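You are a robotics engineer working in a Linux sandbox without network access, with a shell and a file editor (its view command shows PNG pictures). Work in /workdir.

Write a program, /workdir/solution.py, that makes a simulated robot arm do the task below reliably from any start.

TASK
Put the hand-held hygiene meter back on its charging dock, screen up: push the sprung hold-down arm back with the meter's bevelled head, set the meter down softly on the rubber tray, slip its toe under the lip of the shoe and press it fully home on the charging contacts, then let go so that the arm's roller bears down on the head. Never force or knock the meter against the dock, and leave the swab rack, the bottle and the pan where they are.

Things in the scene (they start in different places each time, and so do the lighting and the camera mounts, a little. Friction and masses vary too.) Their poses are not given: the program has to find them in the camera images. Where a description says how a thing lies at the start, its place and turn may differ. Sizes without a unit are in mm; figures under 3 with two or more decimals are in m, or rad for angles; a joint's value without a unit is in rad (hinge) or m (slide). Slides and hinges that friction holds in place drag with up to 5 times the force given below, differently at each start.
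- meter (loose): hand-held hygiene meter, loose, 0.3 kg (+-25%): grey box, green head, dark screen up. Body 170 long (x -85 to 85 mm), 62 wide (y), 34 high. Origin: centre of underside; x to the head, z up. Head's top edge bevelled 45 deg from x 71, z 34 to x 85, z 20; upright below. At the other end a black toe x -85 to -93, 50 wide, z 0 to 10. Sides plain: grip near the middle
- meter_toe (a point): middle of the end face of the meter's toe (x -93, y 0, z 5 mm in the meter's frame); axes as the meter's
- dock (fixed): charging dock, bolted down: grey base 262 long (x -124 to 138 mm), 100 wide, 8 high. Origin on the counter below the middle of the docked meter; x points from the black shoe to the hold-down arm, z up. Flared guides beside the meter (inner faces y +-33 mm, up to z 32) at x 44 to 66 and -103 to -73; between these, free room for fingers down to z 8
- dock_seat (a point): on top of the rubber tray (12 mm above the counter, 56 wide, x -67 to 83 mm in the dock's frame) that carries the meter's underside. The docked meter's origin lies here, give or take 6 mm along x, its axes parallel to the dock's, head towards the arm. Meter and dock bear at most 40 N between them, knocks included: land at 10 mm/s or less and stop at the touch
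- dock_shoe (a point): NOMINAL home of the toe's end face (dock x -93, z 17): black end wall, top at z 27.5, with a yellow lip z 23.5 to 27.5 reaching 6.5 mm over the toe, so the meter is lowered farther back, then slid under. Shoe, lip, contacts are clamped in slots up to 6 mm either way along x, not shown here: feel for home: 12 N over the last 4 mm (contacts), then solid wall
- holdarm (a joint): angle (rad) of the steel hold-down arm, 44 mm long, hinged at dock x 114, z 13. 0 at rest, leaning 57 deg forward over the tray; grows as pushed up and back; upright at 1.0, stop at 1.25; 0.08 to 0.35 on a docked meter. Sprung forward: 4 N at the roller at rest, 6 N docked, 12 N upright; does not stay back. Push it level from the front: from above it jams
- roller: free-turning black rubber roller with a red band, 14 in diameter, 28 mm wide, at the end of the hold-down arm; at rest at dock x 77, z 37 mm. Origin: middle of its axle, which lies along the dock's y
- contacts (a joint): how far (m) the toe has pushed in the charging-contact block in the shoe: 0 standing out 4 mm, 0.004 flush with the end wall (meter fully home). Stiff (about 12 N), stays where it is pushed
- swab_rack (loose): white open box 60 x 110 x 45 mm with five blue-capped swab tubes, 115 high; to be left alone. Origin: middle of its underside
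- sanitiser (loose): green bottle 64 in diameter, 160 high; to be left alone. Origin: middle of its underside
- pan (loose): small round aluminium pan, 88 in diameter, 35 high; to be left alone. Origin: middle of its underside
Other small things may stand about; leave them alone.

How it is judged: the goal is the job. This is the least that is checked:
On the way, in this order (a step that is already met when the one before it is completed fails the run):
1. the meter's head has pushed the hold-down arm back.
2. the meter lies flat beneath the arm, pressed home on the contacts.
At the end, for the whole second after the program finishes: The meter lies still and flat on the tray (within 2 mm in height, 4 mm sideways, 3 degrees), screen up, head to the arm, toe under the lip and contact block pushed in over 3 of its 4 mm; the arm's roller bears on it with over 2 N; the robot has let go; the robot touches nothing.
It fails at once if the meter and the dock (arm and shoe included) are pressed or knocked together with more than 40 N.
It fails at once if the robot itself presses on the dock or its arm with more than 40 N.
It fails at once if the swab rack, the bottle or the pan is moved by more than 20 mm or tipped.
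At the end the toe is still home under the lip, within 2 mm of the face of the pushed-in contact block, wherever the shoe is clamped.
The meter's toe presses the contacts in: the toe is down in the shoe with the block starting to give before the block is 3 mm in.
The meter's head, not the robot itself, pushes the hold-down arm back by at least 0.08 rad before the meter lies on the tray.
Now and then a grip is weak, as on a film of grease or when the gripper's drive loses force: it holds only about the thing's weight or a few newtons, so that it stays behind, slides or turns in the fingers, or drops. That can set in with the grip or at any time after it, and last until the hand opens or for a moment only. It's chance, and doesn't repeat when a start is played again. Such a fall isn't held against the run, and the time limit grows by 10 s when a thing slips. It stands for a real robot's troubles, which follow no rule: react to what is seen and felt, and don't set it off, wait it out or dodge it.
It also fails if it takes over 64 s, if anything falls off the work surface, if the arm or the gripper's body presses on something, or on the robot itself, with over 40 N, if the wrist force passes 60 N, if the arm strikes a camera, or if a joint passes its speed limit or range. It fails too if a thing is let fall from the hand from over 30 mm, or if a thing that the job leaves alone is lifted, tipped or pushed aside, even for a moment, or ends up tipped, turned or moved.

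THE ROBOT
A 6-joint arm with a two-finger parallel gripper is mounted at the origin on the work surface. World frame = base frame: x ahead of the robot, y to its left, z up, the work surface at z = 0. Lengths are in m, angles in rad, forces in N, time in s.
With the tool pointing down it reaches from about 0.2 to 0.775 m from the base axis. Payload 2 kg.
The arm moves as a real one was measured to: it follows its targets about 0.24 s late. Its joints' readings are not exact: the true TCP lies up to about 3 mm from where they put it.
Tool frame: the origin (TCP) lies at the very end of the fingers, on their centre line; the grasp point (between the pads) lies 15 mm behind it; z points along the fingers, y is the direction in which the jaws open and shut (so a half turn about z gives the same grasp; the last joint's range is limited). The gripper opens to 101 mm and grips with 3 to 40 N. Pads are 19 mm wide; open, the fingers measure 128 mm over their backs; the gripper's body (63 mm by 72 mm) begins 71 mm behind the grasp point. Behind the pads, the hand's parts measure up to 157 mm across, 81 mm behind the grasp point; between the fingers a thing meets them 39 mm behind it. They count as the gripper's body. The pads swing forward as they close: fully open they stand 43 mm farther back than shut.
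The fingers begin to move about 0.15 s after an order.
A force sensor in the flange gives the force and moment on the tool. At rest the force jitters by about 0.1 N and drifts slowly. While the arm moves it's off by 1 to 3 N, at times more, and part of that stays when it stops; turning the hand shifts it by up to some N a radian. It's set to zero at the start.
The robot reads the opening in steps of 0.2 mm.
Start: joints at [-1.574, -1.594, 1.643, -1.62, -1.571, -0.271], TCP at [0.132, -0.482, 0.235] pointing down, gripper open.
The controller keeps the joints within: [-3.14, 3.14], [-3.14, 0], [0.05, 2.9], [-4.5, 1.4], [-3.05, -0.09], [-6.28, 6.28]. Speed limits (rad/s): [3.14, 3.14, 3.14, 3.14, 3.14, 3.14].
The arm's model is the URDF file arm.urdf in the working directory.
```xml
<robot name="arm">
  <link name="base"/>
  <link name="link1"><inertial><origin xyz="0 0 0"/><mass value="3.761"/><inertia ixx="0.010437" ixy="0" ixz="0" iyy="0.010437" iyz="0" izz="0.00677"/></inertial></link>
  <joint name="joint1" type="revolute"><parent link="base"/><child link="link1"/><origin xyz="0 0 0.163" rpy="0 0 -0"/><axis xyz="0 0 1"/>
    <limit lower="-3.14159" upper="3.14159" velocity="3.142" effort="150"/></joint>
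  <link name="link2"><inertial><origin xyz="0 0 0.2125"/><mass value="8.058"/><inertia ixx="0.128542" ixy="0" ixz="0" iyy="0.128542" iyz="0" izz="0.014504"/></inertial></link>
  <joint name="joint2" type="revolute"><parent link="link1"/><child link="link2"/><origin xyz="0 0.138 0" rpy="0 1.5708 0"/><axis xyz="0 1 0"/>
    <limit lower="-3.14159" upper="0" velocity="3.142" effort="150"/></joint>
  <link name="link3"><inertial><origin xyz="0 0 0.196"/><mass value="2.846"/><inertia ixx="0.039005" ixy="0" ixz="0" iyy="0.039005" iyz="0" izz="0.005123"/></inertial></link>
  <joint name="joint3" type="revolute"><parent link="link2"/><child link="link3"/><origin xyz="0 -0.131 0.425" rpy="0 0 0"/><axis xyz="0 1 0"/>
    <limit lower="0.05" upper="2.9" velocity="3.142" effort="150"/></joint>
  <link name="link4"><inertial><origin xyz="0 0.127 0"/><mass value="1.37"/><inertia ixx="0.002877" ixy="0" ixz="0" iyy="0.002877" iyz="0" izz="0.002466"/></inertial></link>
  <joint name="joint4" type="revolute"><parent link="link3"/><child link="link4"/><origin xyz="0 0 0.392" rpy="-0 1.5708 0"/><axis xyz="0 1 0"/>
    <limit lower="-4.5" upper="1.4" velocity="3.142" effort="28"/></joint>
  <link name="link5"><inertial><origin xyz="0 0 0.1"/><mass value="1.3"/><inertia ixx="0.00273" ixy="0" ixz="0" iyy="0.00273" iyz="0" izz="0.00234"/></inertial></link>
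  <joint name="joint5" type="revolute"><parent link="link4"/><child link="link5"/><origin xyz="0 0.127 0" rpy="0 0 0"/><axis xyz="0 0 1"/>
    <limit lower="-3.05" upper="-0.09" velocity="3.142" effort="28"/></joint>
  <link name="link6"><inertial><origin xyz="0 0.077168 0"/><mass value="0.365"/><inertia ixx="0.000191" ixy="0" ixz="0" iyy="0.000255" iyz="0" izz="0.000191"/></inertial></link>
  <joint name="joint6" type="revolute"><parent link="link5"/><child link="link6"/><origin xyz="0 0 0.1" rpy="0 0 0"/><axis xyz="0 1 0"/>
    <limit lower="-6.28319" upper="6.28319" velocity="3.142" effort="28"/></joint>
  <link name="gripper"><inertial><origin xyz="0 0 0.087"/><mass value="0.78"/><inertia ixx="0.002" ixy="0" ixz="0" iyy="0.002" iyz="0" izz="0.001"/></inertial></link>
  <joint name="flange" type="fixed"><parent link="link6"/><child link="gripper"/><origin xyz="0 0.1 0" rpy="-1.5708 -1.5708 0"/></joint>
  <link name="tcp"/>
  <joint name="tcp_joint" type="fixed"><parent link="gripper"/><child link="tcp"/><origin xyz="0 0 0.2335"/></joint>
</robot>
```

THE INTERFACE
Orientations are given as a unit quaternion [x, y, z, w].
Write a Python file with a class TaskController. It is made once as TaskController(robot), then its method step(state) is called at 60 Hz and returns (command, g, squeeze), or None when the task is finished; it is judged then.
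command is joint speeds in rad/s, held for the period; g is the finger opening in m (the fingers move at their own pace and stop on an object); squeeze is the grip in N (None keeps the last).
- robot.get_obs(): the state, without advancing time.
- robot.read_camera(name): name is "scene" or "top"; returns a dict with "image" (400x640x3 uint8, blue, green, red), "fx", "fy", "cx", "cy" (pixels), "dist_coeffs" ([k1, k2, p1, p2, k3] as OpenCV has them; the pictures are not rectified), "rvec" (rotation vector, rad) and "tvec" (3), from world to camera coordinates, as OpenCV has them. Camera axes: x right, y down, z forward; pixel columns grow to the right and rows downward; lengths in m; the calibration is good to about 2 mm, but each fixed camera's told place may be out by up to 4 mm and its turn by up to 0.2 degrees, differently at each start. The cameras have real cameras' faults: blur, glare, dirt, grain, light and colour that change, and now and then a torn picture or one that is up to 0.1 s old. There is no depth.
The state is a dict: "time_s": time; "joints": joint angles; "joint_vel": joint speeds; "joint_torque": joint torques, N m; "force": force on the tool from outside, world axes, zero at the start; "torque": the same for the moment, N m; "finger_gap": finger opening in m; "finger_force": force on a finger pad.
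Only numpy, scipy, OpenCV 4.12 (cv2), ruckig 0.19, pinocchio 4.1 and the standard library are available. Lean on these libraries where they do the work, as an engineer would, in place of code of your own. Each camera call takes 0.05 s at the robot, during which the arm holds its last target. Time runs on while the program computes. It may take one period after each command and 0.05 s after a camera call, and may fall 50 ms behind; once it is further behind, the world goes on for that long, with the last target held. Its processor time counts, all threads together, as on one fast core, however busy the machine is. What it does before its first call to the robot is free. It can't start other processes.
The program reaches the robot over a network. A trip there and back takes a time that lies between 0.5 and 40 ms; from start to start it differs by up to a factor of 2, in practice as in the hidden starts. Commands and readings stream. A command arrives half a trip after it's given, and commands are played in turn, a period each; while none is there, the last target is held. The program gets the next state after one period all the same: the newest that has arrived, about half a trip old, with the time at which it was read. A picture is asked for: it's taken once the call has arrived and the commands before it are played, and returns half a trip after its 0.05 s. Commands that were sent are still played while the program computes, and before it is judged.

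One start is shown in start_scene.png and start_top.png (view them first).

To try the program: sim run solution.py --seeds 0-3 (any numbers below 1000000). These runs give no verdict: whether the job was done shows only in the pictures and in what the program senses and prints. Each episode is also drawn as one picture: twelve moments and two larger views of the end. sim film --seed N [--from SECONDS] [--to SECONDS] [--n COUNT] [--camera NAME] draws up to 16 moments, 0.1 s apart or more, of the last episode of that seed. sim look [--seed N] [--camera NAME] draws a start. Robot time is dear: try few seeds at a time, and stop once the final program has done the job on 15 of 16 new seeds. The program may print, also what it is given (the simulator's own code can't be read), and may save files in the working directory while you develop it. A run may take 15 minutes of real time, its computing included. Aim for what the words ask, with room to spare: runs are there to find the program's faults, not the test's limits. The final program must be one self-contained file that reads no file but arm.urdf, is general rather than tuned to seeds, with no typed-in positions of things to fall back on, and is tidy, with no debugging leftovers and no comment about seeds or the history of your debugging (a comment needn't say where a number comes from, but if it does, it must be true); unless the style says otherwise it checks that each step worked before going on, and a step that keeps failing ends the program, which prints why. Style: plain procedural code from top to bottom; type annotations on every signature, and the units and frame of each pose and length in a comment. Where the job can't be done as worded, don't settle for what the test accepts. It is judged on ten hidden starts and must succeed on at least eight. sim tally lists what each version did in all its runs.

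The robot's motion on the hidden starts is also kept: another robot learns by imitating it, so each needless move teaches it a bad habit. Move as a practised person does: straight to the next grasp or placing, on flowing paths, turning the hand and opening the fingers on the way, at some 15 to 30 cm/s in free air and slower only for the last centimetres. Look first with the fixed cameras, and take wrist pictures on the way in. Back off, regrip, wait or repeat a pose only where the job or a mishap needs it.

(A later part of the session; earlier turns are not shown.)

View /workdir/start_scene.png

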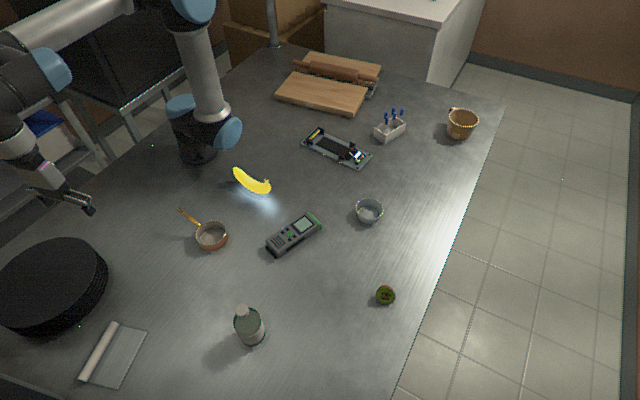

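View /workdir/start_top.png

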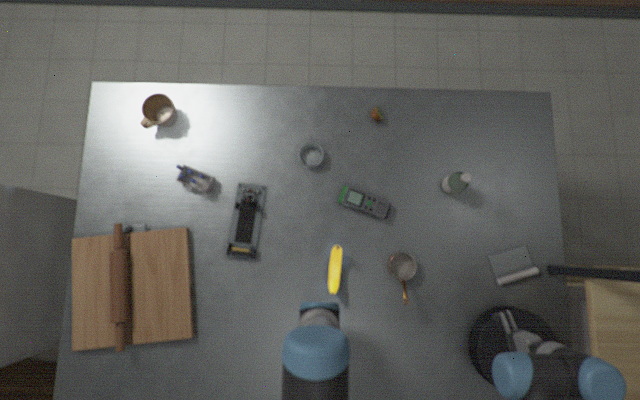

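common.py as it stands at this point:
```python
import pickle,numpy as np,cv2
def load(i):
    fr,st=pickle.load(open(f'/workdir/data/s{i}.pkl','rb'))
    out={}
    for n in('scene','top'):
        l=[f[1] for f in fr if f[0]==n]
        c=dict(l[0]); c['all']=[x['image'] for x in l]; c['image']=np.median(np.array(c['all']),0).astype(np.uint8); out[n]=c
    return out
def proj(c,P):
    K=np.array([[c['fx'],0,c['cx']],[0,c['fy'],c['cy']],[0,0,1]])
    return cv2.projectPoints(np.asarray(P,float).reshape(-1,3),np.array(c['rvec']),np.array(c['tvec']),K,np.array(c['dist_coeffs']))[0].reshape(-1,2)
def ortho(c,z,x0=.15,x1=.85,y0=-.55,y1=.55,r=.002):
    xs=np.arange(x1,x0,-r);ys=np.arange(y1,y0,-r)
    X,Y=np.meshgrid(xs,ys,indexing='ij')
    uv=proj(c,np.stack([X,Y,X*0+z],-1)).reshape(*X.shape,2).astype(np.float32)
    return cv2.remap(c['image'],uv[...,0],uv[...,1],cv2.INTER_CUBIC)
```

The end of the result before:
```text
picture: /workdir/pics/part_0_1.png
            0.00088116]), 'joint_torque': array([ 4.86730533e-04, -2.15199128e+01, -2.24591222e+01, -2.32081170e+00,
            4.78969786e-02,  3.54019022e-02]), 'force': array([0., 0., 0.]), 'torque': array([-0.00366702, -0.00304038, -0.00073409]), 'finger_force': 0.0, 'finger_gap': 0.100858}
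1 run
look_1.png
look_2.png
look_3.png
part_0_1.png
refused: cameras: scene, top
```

```bash
cd /workdir; cat > avg.py <<'E'
from common import *
from scipy.optimize import minimize
# rough clicks from the top mosaic: dock centre, meter centre (px in tile), 
def paint(rects,x0,x1,y0,y1,r,bg):
    X,Y=np.meshgrid(np.arange(x0,x1,r)+r/2,np.arange(y0,y1,r)+r/2)
    im=np.zeros(X.shape+(3,),np.float32)+bg
    for a,b,c,d,col in rects: im[(X>a)&(X<b)&(Y>c)&(Y<d)]=col
    return X,Y,im.astype(np.float32)
M=[(71,85,-31,31,(60,130,60)),(14,64,-24,24,(40,40,40)),(20,58,-19,19,(150,180,150)),(-14,2,-8,8,(60,140,60))]
D=[(-67,83,-28,28,(35,35,35)),(-105,-85,-40,40,(35,35,35)),(-97,-87,-26,26,(60,170,190))]
def samp(c,pose,X,Y,z):
    x,y,a=pose;P=np.stack([x+(X*np.cos(a)-Y*np.sin(a))/1e3,y+(X*np.sin(a)+Y*np.cos(a))/1e3,X*0+z],-1)
    uv=proj(c,P).reshape(*X.shape,2).astype(np.float32)
    return cv2.remap(c['image'].astype(np.float32),uv[...,0],uv[...,1],cv2.INTER_CUBIC)
def ncc(a,b):
    a=a-a.mean((0,1));b=b-b.mean((0,1));return (a*b).sum()/np.sqrt((a*a).sum()*(b*b).sum())
res={}
for name,R,ext,z in(('m',M,(-84,84,-28,28),.034),('d',D,(-112,112,-44,44),.012)):
    _,_,T=paint(R,*ext,1,100);T=cv2.GaussianBlur(T,(0,0),2.5);T4=cv2.resize(T,None,fx=.25,fy=.25,interpolation=cv2.INTER_AREA)
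    X,Y,_=paint(R,*ext,2,100);T2=cv2.resize(T,None,fx=.5,fy=.5,interpolation=cv2.INTER_AREA)
    for i in range(17):
        cs=load(i);c=cs['top'];best=(-1,)
        GX,GY=np.meshgrid(np.arange(-500,500,4.)+2,np.arange(-500,500,4.)+2)
        O=samp(c,(.5,0,0),GX,GY,z)
        for a in np.arange(0,360,6):
            W=cv2.getRotationMatrix2D((124.5,124.5),a,1)
            s=cv2.matchTemplate(cv2.warpAffine(O,W,(250,250)),T4,cv2.TM_CCOEFF_NORMED);_,m,_,l=cv2.minMaxLoc(s)
            if m>best[0]:
                u=(l[0]+T4.shape[1]/2-125)*.004;v=(l[1]+T4.shape[0]/2-125)*.004;t=np.radians(a)
                best=(m,.5+u*np.cos(t)-v*np.sin(t),u*np.sin(t)+v*np.cos(t),t)
        for n in cs:
            r=minimize(lambda p:-ncc(samp(cs[n],np.array(best[1:])+p*[.001,.001,.01],X,Y,z),T2),np.zeros(3),method='Nelder-Mead',options=dict(initial_simplex=np.vstack([np.zeros(3),3*np.eye(3)]),xatol=.05))
            res[name,i,n]=np.array(best[1:])+r.x*[.001,.001,.01]
            print(name,i,n,round(best[0],2),round(-r.fun,2),res[name,i,n].round(4))
pickle.dump(res,open('data/rough.pkl','wb'))
out=[]
for name,z in(('m',.034),('d',.012)):
    X,Y=np.meshgrid(np.arange(-140,150,1/3),np.arange(-65,65,1/3));row=[]
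    for n in('top','scene'):
        A=np.mean([(lambda s:s/s[120:270,200:650].mean((0,1))*(110 if name=='m' else 60))(samp(load(i)[n],res[name,i,n],X,Y,z)) for i in range(17)],0)
        A=np.clip(A,0,255).astype(np.uint8)
        for x in range(-140,150,10): cv2.line(A,((x+140)*3,0),((x+140)*3,20 if x%50==0 else 8),(0,0,255))
        for y in range(-60,65,10): cv2.line(A,(0,(y+65)*3),(20 if y%50==0 else 8,(y+65)*3),(0,0,255))
        row.append(A)
    out.append(np.hstack(row))
cv2.imwrite('/tmp/a.png',np.vstack(out))
E
python avg.py
```

View /tmp/a.png

```text
m 0 scene 0.72 0.18 [ 0.593  -0.5123  2.602 ]
m 0 top 0.72 0.72 [ 0.5249 -0.4721  3.1354]
m 1 scene 0.76 0.58 [0.5687 0.2034 3.9967]
m 1 top 0.76 0.74 [0.5661 0.2101 3.9914]
m 2 scene 0.79 0.34 [ 0.6656 -0.4831  3.3539]
m 2 top 0.79 0.79 [ 0.6376 -0.4587  3.2584]
m 3 scene 0.8 0.11 [ 0.6537 -0.4436  3.6937]
m 3 top 0.8 0.8 [ 0.6711 -0.436   3.4568]
m 4 scene 0.76 0.29 [ 0.6122 -0.5025  2.5541]
m 4 top 0.76 0.76 [ 0.6057 -0.4466  3.2698]
m 5 scene 0.78 0.32 [0.6309 0.1211 5.7457]
m 5 top 0.78 0.77 [0.6285 0.1246 5.7641]
m 6 scene 0.68 0.58 [ 0.5824 -0.1803  5.0236]
m 6 top 0.68 0.67 [ 0.5804 -0.1821  5.0456]
m 7 scene 0.71 0.66 [0.5566 0.35   1.196 ]
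m 7 top 0.71 0.71 [0.5568 0.3471 1.2024]
m 8 scene 0.73 0.62 [ 0.5646 -0.1979  5.8986]
m 8 top 0.73 0.73 [ 0.56   -0.1967  5.8847]
m 9 scene 0.72 0.22 [0.4899 0.1591 0.9047]
m 9 top 0.72 0.72 [0.4948 0.1633 1.0284]
m 10 scene 0.79 0.19 [ 0.6016 -0.493   2.7462]
m 10 top 0.79 0.79 [ 0.6195 -0.4507  3.1527]
m 11 scene 0.73 0.67 [0.6098 0.2851 1.4497]
m 11 top 0.73 0.72 [0.6073 0.2934 1.4361]
m 12 scene 0.53 0.56 [ 0.4627 -0.1102  2.1112]
m 12 top 0.53 0.53 [ 0.4611 -0.1071  2.0961]
m 13 scene 0.62 0.3 [ 7.6410e-01 -8.0000e-04  3.0592e+00]
m 13 top 0.62 0.59 [0.7514 0.018  3.0003]
m 14 scene 0.76 0.61 [0.6454 0.1248 2.0991]
m 14 top 0.76 0.75 [0.6424 0.124  2.0514]
m 15 scene 0.56 0.66 [ 0.5291 -0.2239  4.6024]
m 15 top 0.56 0.59 [ 0.5275 -0.2214  4.5961]
m 16 scene 0.75 0.65 [0.6283 0.1858 1.3154]
m 16 top 0.75 0.75 [0.6247 0.1812 1.3122]
d 0 scene 0.74 0.53 [0.5139 0.2377 2.7636]
d 0 top 0.74 0.74 [0.5091 0.2397 2.7837]
d 1 scene 0.85 0.62 [ 0.5746 -0.1579  0.3497]
d 1 top 0.85 0.86 [ 0.5717 -0.1473  0.3795]
d 2 scene 0.83 0.58 [0.5228 0.1992 5.9217]
d 2 top 0.83 0.84 [0.5262 0.2004 5.9192]
d 3 scene 0.8 0.62 [0.5384 0.2184 5.9443]
d 3 top 0.8 0.82 [0.5334 0.2166 5.9081]
d 4 scene 0.79 0.64 [ 0.5675 -0.1198  0.0251]
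d 4 top 0.79 0.8 [ 0.5754 -0.1196  0.0499]
d 5 scene 0.83 0.58 [ 0.5172 -0.3012  6.1019]
d 5 top 0.83 0.84 [ 0.5084 -0.2954  6.1353]
d 6 scene 0.83 0.63 [0.5495 0.2905 6.1415]
d 6 top 0.83 0.83 [0.54   0.2917 6.1502]
d 7 scene 0.82 0.62 [ 0.5501 -0.1844  6.0454]
d 7 top 0.82 0.82 [ 0.5475 -0.1831  6.065 ]
d 8 scene 0.86 0.66 [0.5738 0.1824 0.1689]
d 8 top 0.86 0.86 [0.5728 0.1904 0.2183]
d 9 scene 0.83 0.47 [ 0.5877 -0.1018  0.2175]
d 9 top 0.83 0.82 [ 0.5824 -0.1043  0.2258]
d 10 scene 0.81 0.48 [0.5297 0.0984 5.9801]
d 10 top 0.81 0.81 [0.5188 0.0992 5.9849]
d 11 scene 0.84 0.79 [ 0.4796 -0.3285  6.0212]
d 11 top 0.84 0.83 [ 0.4827 -0.3244  6.068 ]
d 12 scene 0.74 0.68 [0.4404 0.2009 5.8998]
d 12 top 0.74 0.75 [0.4351 0.2072 5.8886]
d 13 scene 0.81 0.6 [ 0.5523 -0.1687  6.0762]
d 13 top 0.81 0.82 [ 0.5471 -0.1631  6.1049]
d 14 scene 0.75 0.74 [ 0.4913 -0.1314  0.2755]
d 14 top 0.75 0.75 [ 0.4945 -0.1282  0.3363]
d 15 scene 0.83 0.67 [0.4692 0.1847 5.8352]
d 15 top 0.83 0.84 [0.4776 0.1835 5.9082]
d 16 scene 0.84 0.65 [ 0.5202 -0.2148  6.1356]
d 16 top 0.84 0.83 [ 0.5256 -0.22    6.1908]
```

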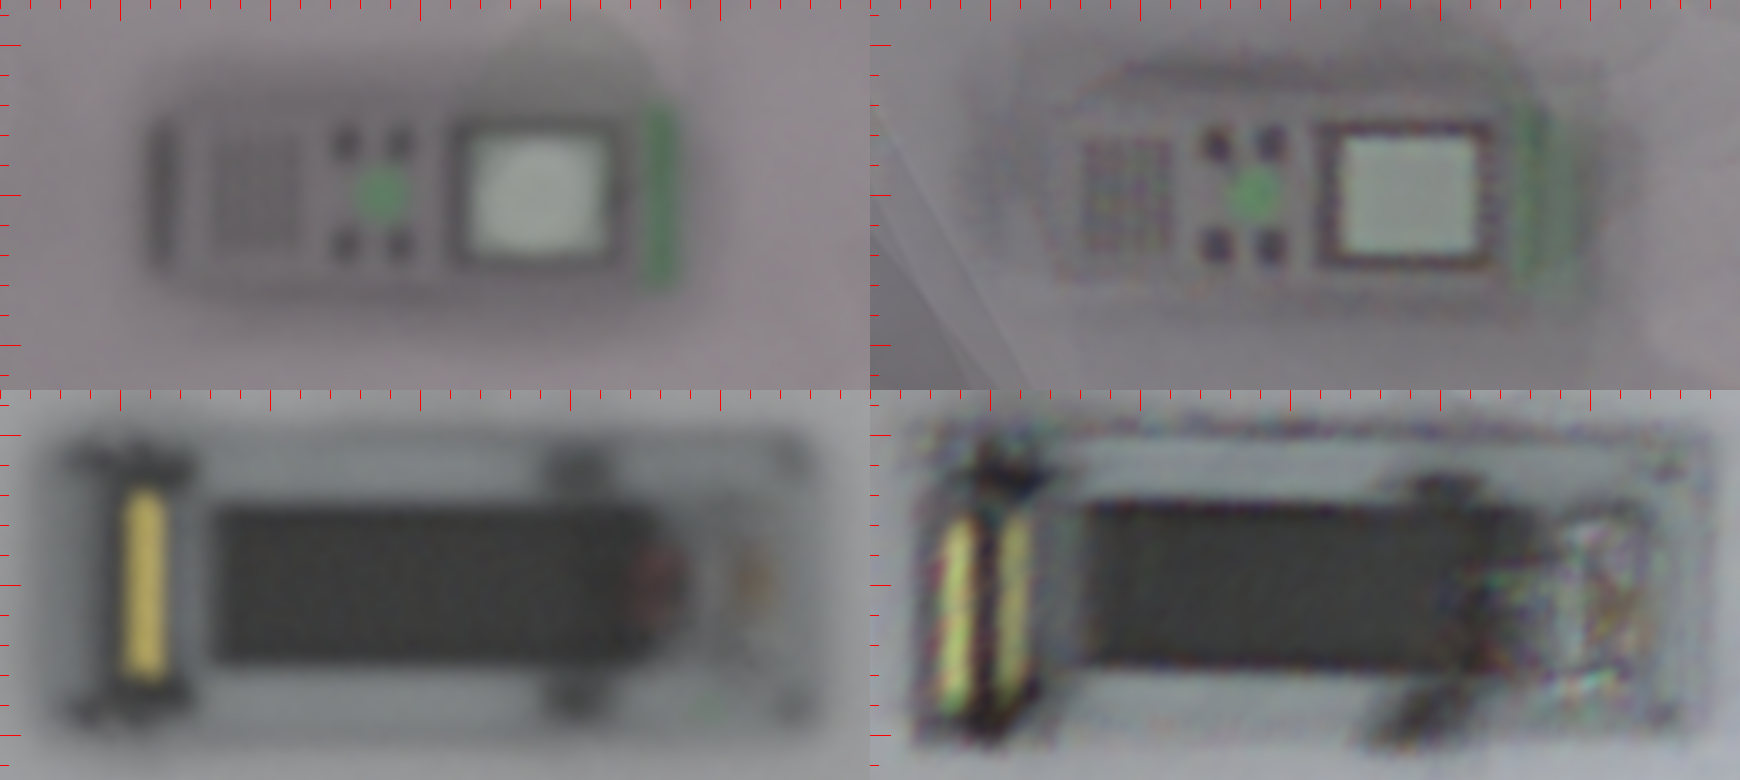

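```bash
cd /workdir; cat > vis.py <<'E'
import cv2, numpy as np
from scipy.optimize import least_squares
from scipy.spatial.transform import Rotation
cv2.setNumThreads(1)
def pose(x=0.,y=0.,z=0.,roll=0.,pitch=0.,yaw=0.):
    T=np.eye(4);T[:3,:3]=Rotation.from_euler('xyz',[roll,pitch,yaw]).as_matrix();T[:3,3]=x,y,z;return T
def project(cam,P):
    p=P@cv2.Rodrigues(np.asarray(cam['rvec'],float))[0].T+cam['tvec']
    x,y=p[...,0]/p[...,2],p[...,1]/p[...,2];k1,k2,p1,p2,k3=cam['dist_coeffs'];r=x*x+y*y;g=1+r*(k1+r*(k2+r*k3))
    return np.stack([cam['fx']*(x*g+2*p1*x*y+p2*(r+2*x*x))+cam['cx'],cam['fy']*(y*g+p1*(r+2*y*y)+2*p2*x*y)+cam['cy']],-1)
def top(x0,x1,y0,y1,z,l): return [(l,[(x0,y0,z),(x1,y0,z),(x1,y1,z),(x0,y1,z)])]
def box(x0,x1,y0,y1,z0,z1,l,ls=None):
    c=[(x0,y0),(x1,y0),(x1,y1),(x0,y1)]
    return [((ls or l+'_side')+('xy'[i%2] if ls else ''),[(*a,z0),(*b,z0),(*b,z1),(*a,z1)]) for i,(a,b) in enumerate(zip(c,c[1:]+c[:1]))]+top(x0,x1,y0,y1,z1,l)
def pack(f):
    names=list(dict.fromkeys(l for l,_ in f))
    return np.array([q for _,q in f],float)/1000,np.array([names.index(l)+1 for l,_ in f]),names
MP=dict(s0=17,s1=62,sw=20,b0=10,b1=69,bw=25,gx=-12.5,gr=7.5,k0=-25,k1=-7,ky=17,kr=4,g0=-69,g1=-40,gw=19,hx=71,st0=-45,st1=35,sz0=8,sz1=20,zs=34.5)
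def meter(p=MP):
    g=type('P',(),p)
    f=box(-93,-85,-25,25,0,10,'toe')+box(-85,g.hx,-31,31,0,34,'body','flank')
    f+=[('strip',[(g.st0,-31,g.sz0),(g.st1,-31,g.sz0),(g.st1,-31,g.sz1),(g.st0,-31,g.sz1)]),('strip',[(g.st1,31,g.sz0),(g.st0,31,g.sz0),(g.st0,31,g.sz1),(g.st1,31,g.sz1)])]
    f+=[('cheek',[(g.hx,-31,0),(85,-31,0),(85,-31,20),(g.hx,-31,34)]),('cheek',[(85,31,0),(g.hx,31,0),(g.hx,31,34),(85,31,20)]),('nose',[(85,-31,0),(85,31,0),(85,31,20),(85,-31,20)]),('bevel',[(g.hx,-31,34),(85,-31,20),(85,31,20),(g.hx,31,34)])]
    f+=top(g.b0,g.b1,-g.bw,g.bw,g.zs,'key')+top(g.s0,g.s1,-g.sw,g.sw,g.zs,'screen')+top(g.gx-g.gr,g.gx+g.gr,-g.gr,g.gr,g.zs,'button')+top(g.g0,g.g1,-g.gw,g.gw,34,'grille')
    for x in(g.k0,g.k1):
        for y in(-g.ky,g.ky): f+=top(x-g.kr,x+g.kr,y-g.kr,y+g.kr,g.zs,'key')
    return pack(f)
DP=dict(go=43,gi=33,gz=32,ro=43,w0=-103,ww=32,l0=-97,lw=30,bx0=-114,bx1=126,by=42,br=4,ah=20,aw=22,a0=100,a1=124,cw=20)
def dock(s=0,p=DP):
    g=type('P',(),p)
    f=box(-124,138,-50,50,0,8,'base')+box(-67,83,-28,28,8,12,'tray','tray')
    for x in(g.bx0,g.bx1):
        for y in(-g.by,g.by): f+=top(x-g.br,x+g.br,y-g.br,y+g.br,9,'bolt')
    f+=box(g.a0,g.a1,-g.aw,g.aw,8,g.ah,'hinge')
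    f+=box(-103,-73,g.gi,g.ro,8,g.gz,'guide')+box(44,66,g.gi,g.go,8,g.gz,'guide')
    f+=box(g.w0+s,-93+s,-g.ww,g.ww,8,27.5,'shoe')+box(-93+s,-89+s,-g.cw,g.cw,12,22,'contacts')+box(g.l0+s,-86.5+s,-g.lw,g.lw,23.5,27.5,'lip')
    f+=[('arm',[(80,-12,38),(112,-12,18),(112,12,18),(80,12,38)])]+box(71,83,-14,14,31,43,'roller','roller')+top(71,83,-4,4,43,'band')
    f+=box(-103,-73,-g.ro,-g.gi,8,g.gz,'guide')+box(44,66,-g.go,-g.gi,8,g.gz,'guide')
    return pack(f)
SS=4
def render(cam,model,T,roi):
    q,l,_=model;x0,y0,w,h=roi
    uv=(project(cam,q@T[:3,:3].T+T[:3,3])-(x0,y0)+.5)*SS-.5
    a,b=uv[:,2]-uv[:,0],uv[:,3]-uv[:,1];vis=a[:,0]*b[:,1]-a[:,1]*b[:,0]<0
    im=np.zeros((h*SS,w*SS),np.uint8)
    for p,k in zip(np.round(uv[vis]*16).astype(np.int32),l[vis]): cv2.fillConvexPoly(im,p,int(k),8,4)
    return im
def setup(cam,model,T):
    uv=project(cam,model[0]@T[:3,:3].T+T[:3,3]).reshape(-1,2)
    lo=np.maximum(uv.min(0).astype(int)-4,0);hi=np.minimum(uv.max(0).astype(int)+6,(640,400));roi=(*lo,*(hi-lo))
    m=cv2.resize((render(cam,model,T,roi)>0).astype(np.float32),roi[2:],interpolation=cv2.INTER_AREA)>.9
    img=cv2.GaussianBlur(cam['image'][lo[1]:hi[1],lo[0]:hi[0]].astype(np.float32),(0,0),.7)
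    return roi,m,img
def resid(cam,model,T,S,sig,full=False):
    roi,m,img=S;w,h=roi[2:];n=len(model[2])+1
    lab=render(cam,model,T,roi);idx=(np.arange(h*SS)[:,None]//SS*w+np.arange(w*SS)//SS)*n
    cov=np.bincount((idx+lab).ravel(),minlength=h*w*n).reshape(h,w,n).astype(np.float32)/SS**2
    cov=cv2.GaussianBlur(cov,(7,7),sig)
    v,u=np.nonzero(m);A=np.column_stack([cov[m],u/w-.5,v/h-.5]);y=img[m];mu=y.mean(0)
    c=np.linalg.solve(A.T@A+.05*np.eye(n+2),A.T@(y-mu))
    r=(y-mu-A@c)/y.std(0).mean()
    if full: return r,cov@c[:n]+mu,c[:n]+mu
    return r.ravel()
def lm(f,x,step,it=10):
    x=np.array(x,float);step=np.array(step,float)
    for _ in range(it):
        r=f(x);J=np.column_stack([(f(x+d)-f(x-d))/2 for d in np.diag(step)])
        w=1/(1+(r/.5)**2);d=-np.linalg.solve((J.T*w)@J+1e-3*np.eye(len(x)),(J.T*w)@r);d=np.clip(d,-3,3);x+=d*step
        if abs(d).max()<.1:break
    return x
E
cat > cal.py <<'E'
from common import *
from vis import *
import vis,sys
res=pickle.load(open('data/rough.pkl','rb'));C=[load(i) for i in range(17)]
SIG=dict(top=1.25,scene=.8)
kind=sys.argv[1];P=dict(MP if kind=='m' else DP)
mk=(lambda x,p:meter(p)) if kind=='m' else (lambda x,p:dock(x[3],p))
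ids=[1,5,6,7,8,9,11,12,14,15,16] if kind=='m' else range(1,17)
X={(i,n):np.r_[res[kind,i,'top'],[0] if kind=='d' else []] for i in ids for n in SIG}
PT=lambda x:pose(x[0],x[1],0,0,0,x[2])
for rnd in range(5):
    SU={}
    for (i,n),x in X.items():
        c=C[i][n];S=setup(c,mk(x,P),PT(x))
        x=X[i,n]=lm(lambda x:resid(c,mk(x,P),PT(x),S,SIG[n]),x,[.001,.001,.012,1][:len(x)]);SU[i,n]=setup(c,mk(x,P),PT(x))
    keys=[k for k in P if k not in('hx','zs','gz','gi')]
    def F(v):
        p=dict(P,**dict(zip(keys,v)));return np.concatenate([resid(C[i][n],mk(x,p),PT(x),SU[i,n],v[-2+(n=='scene')]) for (i,n),x in X.items()])
    v=lm(F,[P[k] for k in keys]+list(SIG.values()),[1]*len(keys)+[.05,.05],2);P.update(zip(keys,v));SIG=dict(top=v[-2],scene=v[-1])
    print({k:round(float(P[k]),1) for k in P},SIG,F(v).std())
for i in ids: print(i,X[i,'top'].round(4),((X[i,'scene']-X[i,'top'])*[1000,1000,57.3,1][:len(x)]).round(1))
tiles=[]
for i in list(ids)[:6]:
  row=[]
  for n in SIG:
    x=X[i,n];r,im,c=resid(C[i][n],mk(x,P),PT(x),SU[i,n],SIG[n],True)
    for a in(SU[i,n][2],im):
        t=np.zeros((100,110,3),np.uint8);t[:a.shape[0],:a.shape[1]]=np.clip(a*1.3,0,255)[:100,:110];row.append(t)
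  tiles.append(np.vstack(row))
cv2.imwrite('/tmp/%s.png'%kind,cv2.resize(np.hstack(tiles),None,fx=3,fy=3,interpolation=cv2.INTER_CUBIC))
print(dict(zip(['bg']+mk(x,P)[2],c.round().tolist())))
pickle.dump((X,P),open('data/fit_%s.pkl'%kind,'wb'))
E
export OMP_NUM_THREADS=1 OPENBLAS_NUM_THREADS=1; python cal.py m > /tmp/m.txt & python cal.py d; wait; cat /tmp/m.txt
```

View /tmp/d.png

View /tmp/m.png

```text
{'go': 41.4, 'gi': 33.0, 'gz': 32.0, 'ro': 43.2, 'w0': -105.6, 'ww': 33.4, 'l0': -95.5, 'lw': 29.4, 'bx0': -111.1, 'bx1': 126.7, 'by': 41.3, 'br': 3.9, 'ah': 20.4, 'aw': 24.7, 'a0': 96.8, 'a1': 122.5, 'cw': 22.1} {'top': np.float64(1.3676639088388447), 'scene': np.float64(1.00764113791163)} 0.3643709392655944
{'go': 41.1, 'gi': 33.0, 'gz': 32.0, 'ro': 43.2, 'w0': -106.5, 'ww': 34.3, 'l0': -95.3, 'lw': 29.2, 'bx0': -110.6, 'bx1': 127.2, 'by': 41.4, 'br': 3.7, 'ah': 19.6, 'aw': 27.3, 'a0': 93.2, 'a1': 121.4, 'cw': 24.2} {'top': np.float64(1.369665950884002), 'scene': np.float64(1.0646639561767068)} 0.3558557658118845
{'go': 41.0, 'gi': 33.0, 'gz': 32.0, 'ro': 43.2, 'w0': -107.0, 'ww': 35.9, 'l0': -95.4, 'lw': 29.0, 'bx0': -110.6, 'bx1': 127.3, 'by': 41.4, 'br': 3.7, 'ah': 18.1, 'aw': 29.0, 'a0': 90.0, 'a1': 121.2, 'cw': 26.8} {'top': np.float64(1.3538938658311988), 'scene': np.float64(1.0857722988831724)} 0.349549404528143
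{'go': 41.0, 'gi': 33.0, 'gz': 32.0, 'ro': 43.3, 'w0': -107.2, 'ww': 37.4, 'l0': -95.6, 'lw': 29.0, 'bx0': -110.8, 'bx1': 127.4, 'by': 41.4, 'br': 3.6, 'ah': 17.3, 'aw': 29.8, 'a0': 87.9, 'a1': 121.1, 'cw': 29.0} {'top': np.float64(1.3440888890260854), 'scene': np.float64(1.1056417867127017)} 0.34677703133431675
{'go': 41.1, 'gi': 33.0, 'gz': 32.0, 'ro': 43.4, 'w0': -107.2, 'ww': 38.4, 'l0': -95.8, 'lw': 29.0, 'bx0': -111.0, 'bx1': 127.5, 'by': 41.4, 'br': 3.6, 'ah': 16.3, 'aw': 30.3, 'a0': 87.0, 'a1': 121.1, 'cw': 32.3} {'top': np.float64(1.3370751657377913), 'scene': np.float64(1.1131368866394016)} 0.34612324463996424
1 [ 0.571  -0.1475  0.3552 -2.2866] [ 5.4 -8.1  0.4  3. ]
2 [0.5238 0.2006 5.955  0.9245] [-5.8  3.5  0.1  1.5]
3 [0.526  0.2193 5.9428 6.7295] [-1.   5.5  0.   1. ]
4 [ 0.5671 -0.12    0.0612  3.6772] [0.1 1.7 0.2 4. ]
5 [ 0.5069 -0.2952  6.103  -1.4261] [ 1.7 -3.   0.6  1.2]
6 [ 0.5416  0.2909  6.1895 -4.1979] [0.8 3.9 0.3 3.4]
7 [  0.544   -0.1828   6.061  -12.2031] [ 1.8  1.4  0.2 10.9]
8 [ 0.5725  0.1905  0.2279 -3.7727] [ 6.3 -4.9  0.3  2.9]
9 [ 0.5774 -0.1061  0.2168  3.3626] [-7.1  2.6  0.4  2.2]
10 [0.5144 0.0998 6.0002 3.4049] [ 9.5 -3.8 -0.9 -7.8]
11 [ 0.4767 -0.323   6.0274  5.2732] [ 4.7 -5.5  0.2 -4.6]
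12 [ 0.437   0.208   5.9237 -2.1156] [ 0.8 -4.6 -0.1  0.8]
13 [ 0.5416 -0.1625  6.0907  3.5205] [-3.6 -1.2 -0.2  2.6]
14 [ 0.4895 -0.1299  0.2955  2.5688] [ 0.7 -0.3 -0.1  4.3]
15 [0.472  0.1853 5.922  4.478 ] [ 3.1 -1.5 -0.   3.4]
16 [ 0.5242 -0.2198  6.1584 -1.7639] [4.8 4.5 0.6 2.3]
{'bg': [56.0, 67.0, 75.0], 'base_side': [47.0, 43.0, 52.0], 'base': [79.0, 86.0, 87.0], 'trayx': [24.0, 21.0, 30.0], 'trayy': [55.0, 65.0, 49.0], 'tray': [30.0, 32.0, 35.0], 'bolt': [23.0, 21.0, 32.0], 'hinge_side': [41.0, 40.0, 44.0], 'hinge': [57.0, 62.0, 70.0], 'guide_side': [28.0, 26.0, 30.0], 'guide': [40.0, 42.0, 41.0], 'shoe_side': [73.0, 43.0, -66.0], 'shoe': [23.0, -5.0, 37.0], 'contacts_side': [-105.0, -137.0, -131.0], 'contacts': [50.0, 54.0, 58.0], 'lip_side': [86.0, -67.0, 15.0], 'lip': [58.0, 174.0, 179.0], 'arm': [49.0, 52.0, 63.0], 'rollerx': [54.0, 63.0, 45.0], 'rollery': [-13.0, -34.0, -43.0], 'roller': [19.0, 25.0, 42.0], 'band': [83.0, 76.0, 94.0]}
{'s0': 16.3, 's1': 62.2, 'sw': 19.7, 'b0': 10.0, 'b1': 66.5, 'bw': 23.8, 'gx': -12.4, 'gr': 7.8, 'k0': -24.3, 'k1': -6.6, 'ky': 16.8, 'kr': 4.5, 'g0': -70.0, 'g1': -39.0, 'gw': 19.5, 'hx': 71.0, 'st0': -48.5, 'st1': 29.9, 'sz0': 9.3, 'sz1': 20.2, 'zs': 34.5} {'top': np.float64(1.1245897203109967), 'scene': np.float64(0.8665632658074972)} 0.31097019198278697
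{'s0': 16.2, 's1': 61.9, 'sw': 19.6, 'b0': 9.6, 'b1': 66.2, 'bw': 23.8, 'gx': -12.5, 'gr': 7.9, 'k0': -24.5, 'k1': -6.7, 'ky': 16.8, 'kr': 4.7, 'g0': -70.2, 'g1': -39.1, 'gw': 19.7, 'hx': 71.0, 'st0': -49.2, 'st1': 25.5, 'sz0': 8.9, 'sz1': 21.7, 'zs': 34.5} {'top': np.float64(1.1062304985660194), 'scene': np.float64(0.8590072602483867)} 0.3036143288399752
{'s0': 16.0, 's1': 61.7, 'sw': 19.6, 'b0': 9.4, 'b1': 66.0, 'bw': 23.8, 'gx': -12.7, 'gr': 8.0, 'k0': -24.6, 'k1': -6.9, 'ky': 16.8, 'kr': 4.7, 'g0': -70.3, 'g1': -39.3, 'gw': 19.7, 'hx': 71.0, 'st0': -49.0, 'st1': 21.9, 'sz0': 9.4, 'sz1': 21.9, 'zs': 34.5} {'top': np.float64(1.1030887122115673), 'scene': np.float64(0.8588290954974588)} 0.30125927660020335
{'s0': 15.9, 's1': 61.5, 'sw': 19.6, 'b0': 9.2, 'b1': 65.9, 'bw': 23.8, 'gx': -12.8, 'gr': 8.0, 'k0': -24.8, 'k1': -7.0, 'ky': 16.8, 'kr': 4.7, 'g0': -70.6, 'g1': -39.3, 'gw': 19.8, 'hx': 71.0, 'st0': -49.7, 'st1': 20.8, 'sz0': 10.2, 'sz1': 21.6, 'zs': 34.5} {'top': np.float64(1.1033261412336746), 'scene': np.float64(0.8536232186388714)} 0.2990164940431036
{'s0': 15.8, 's1': 61.3, 'sw': 19.5, 'b0': 9.0, 'b1': 65.8, 'bw': 23.8, 'gx': -13.0, 'gr': 8.0, 'k0': -25.0, 'k1': -7.2, 'ky': 16.8, 'kr': 4.8, 'g0': -70.8, 'g1': -39.5, 'gw': 19.8, 'hx': 71.0, 'st0': -50.0, 'st1': 20.0, 'sz0': 10.9, 'sz1': 21.7, 'zs': 34.5} {'top': np.float64(1.098111567358484), 'scene': np.float64(0.8511167986214475)} 0.29925450836802586
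1 [0.565  0.2099 4.0002] [ 3.6 -7.2 -1.2]
5 [0.6297 0.1253 5.7379] [ 2.1 -3.5 -0.5]
6 [ 0.5806 -0.1819  5.0367] [ 1.1  2.6 -0.2]
7 [0.5575 0.3476 1.2132] [0.7 3.3 0.5]
8 [ 0.5596 -0.1977  5.9075] [ 4.9 -0.9  0.2]
9 [0.4938 0.1642 0.9926] [-6.   6.3  0.8]
11 [0.6078 0.2938 1.4507] [ 2.6 -7.3 -0. ]
12 [ 0.4613 -0.1072  2.0943] [ 0.7 -1.2  1.3]
14 [0.6429 0.1243 2.0573] [ 0.1  1.4 -0.2]
15 [ 0.5277 -0.2225  4.5966] [ 2.4 -1.4 -0.6]
16 [0.6261 0.182  1.3437] [ 3.9  4.7 -0.2]
{'bg': [304.0, 303.0, 339.0], 'toe_side': [25.0, 35.0, 48.0], 'toe': [67.0, 37.0, 39.0], 'flankx': [31.0, 28.0, 38.0], 'flanky': [28.0, 34.0, 45.0], 'body': [124.0, 139.0, 154.0], 'strip': [3.0, -1.0, 10.0], 'cheek': [35.0, 30.0, 10.0], 'nose': [91.0, 100.0, 110.0], 'bevel': [57.0, 86.0, 76.0], 'key': [93.0, 101.0, 112.0], 'screen': [137.0, 163.0, 158.0], 'button': [120.0, 171.0, 169.0], 'grille': [110.0, 125.0, 133.0]}
```

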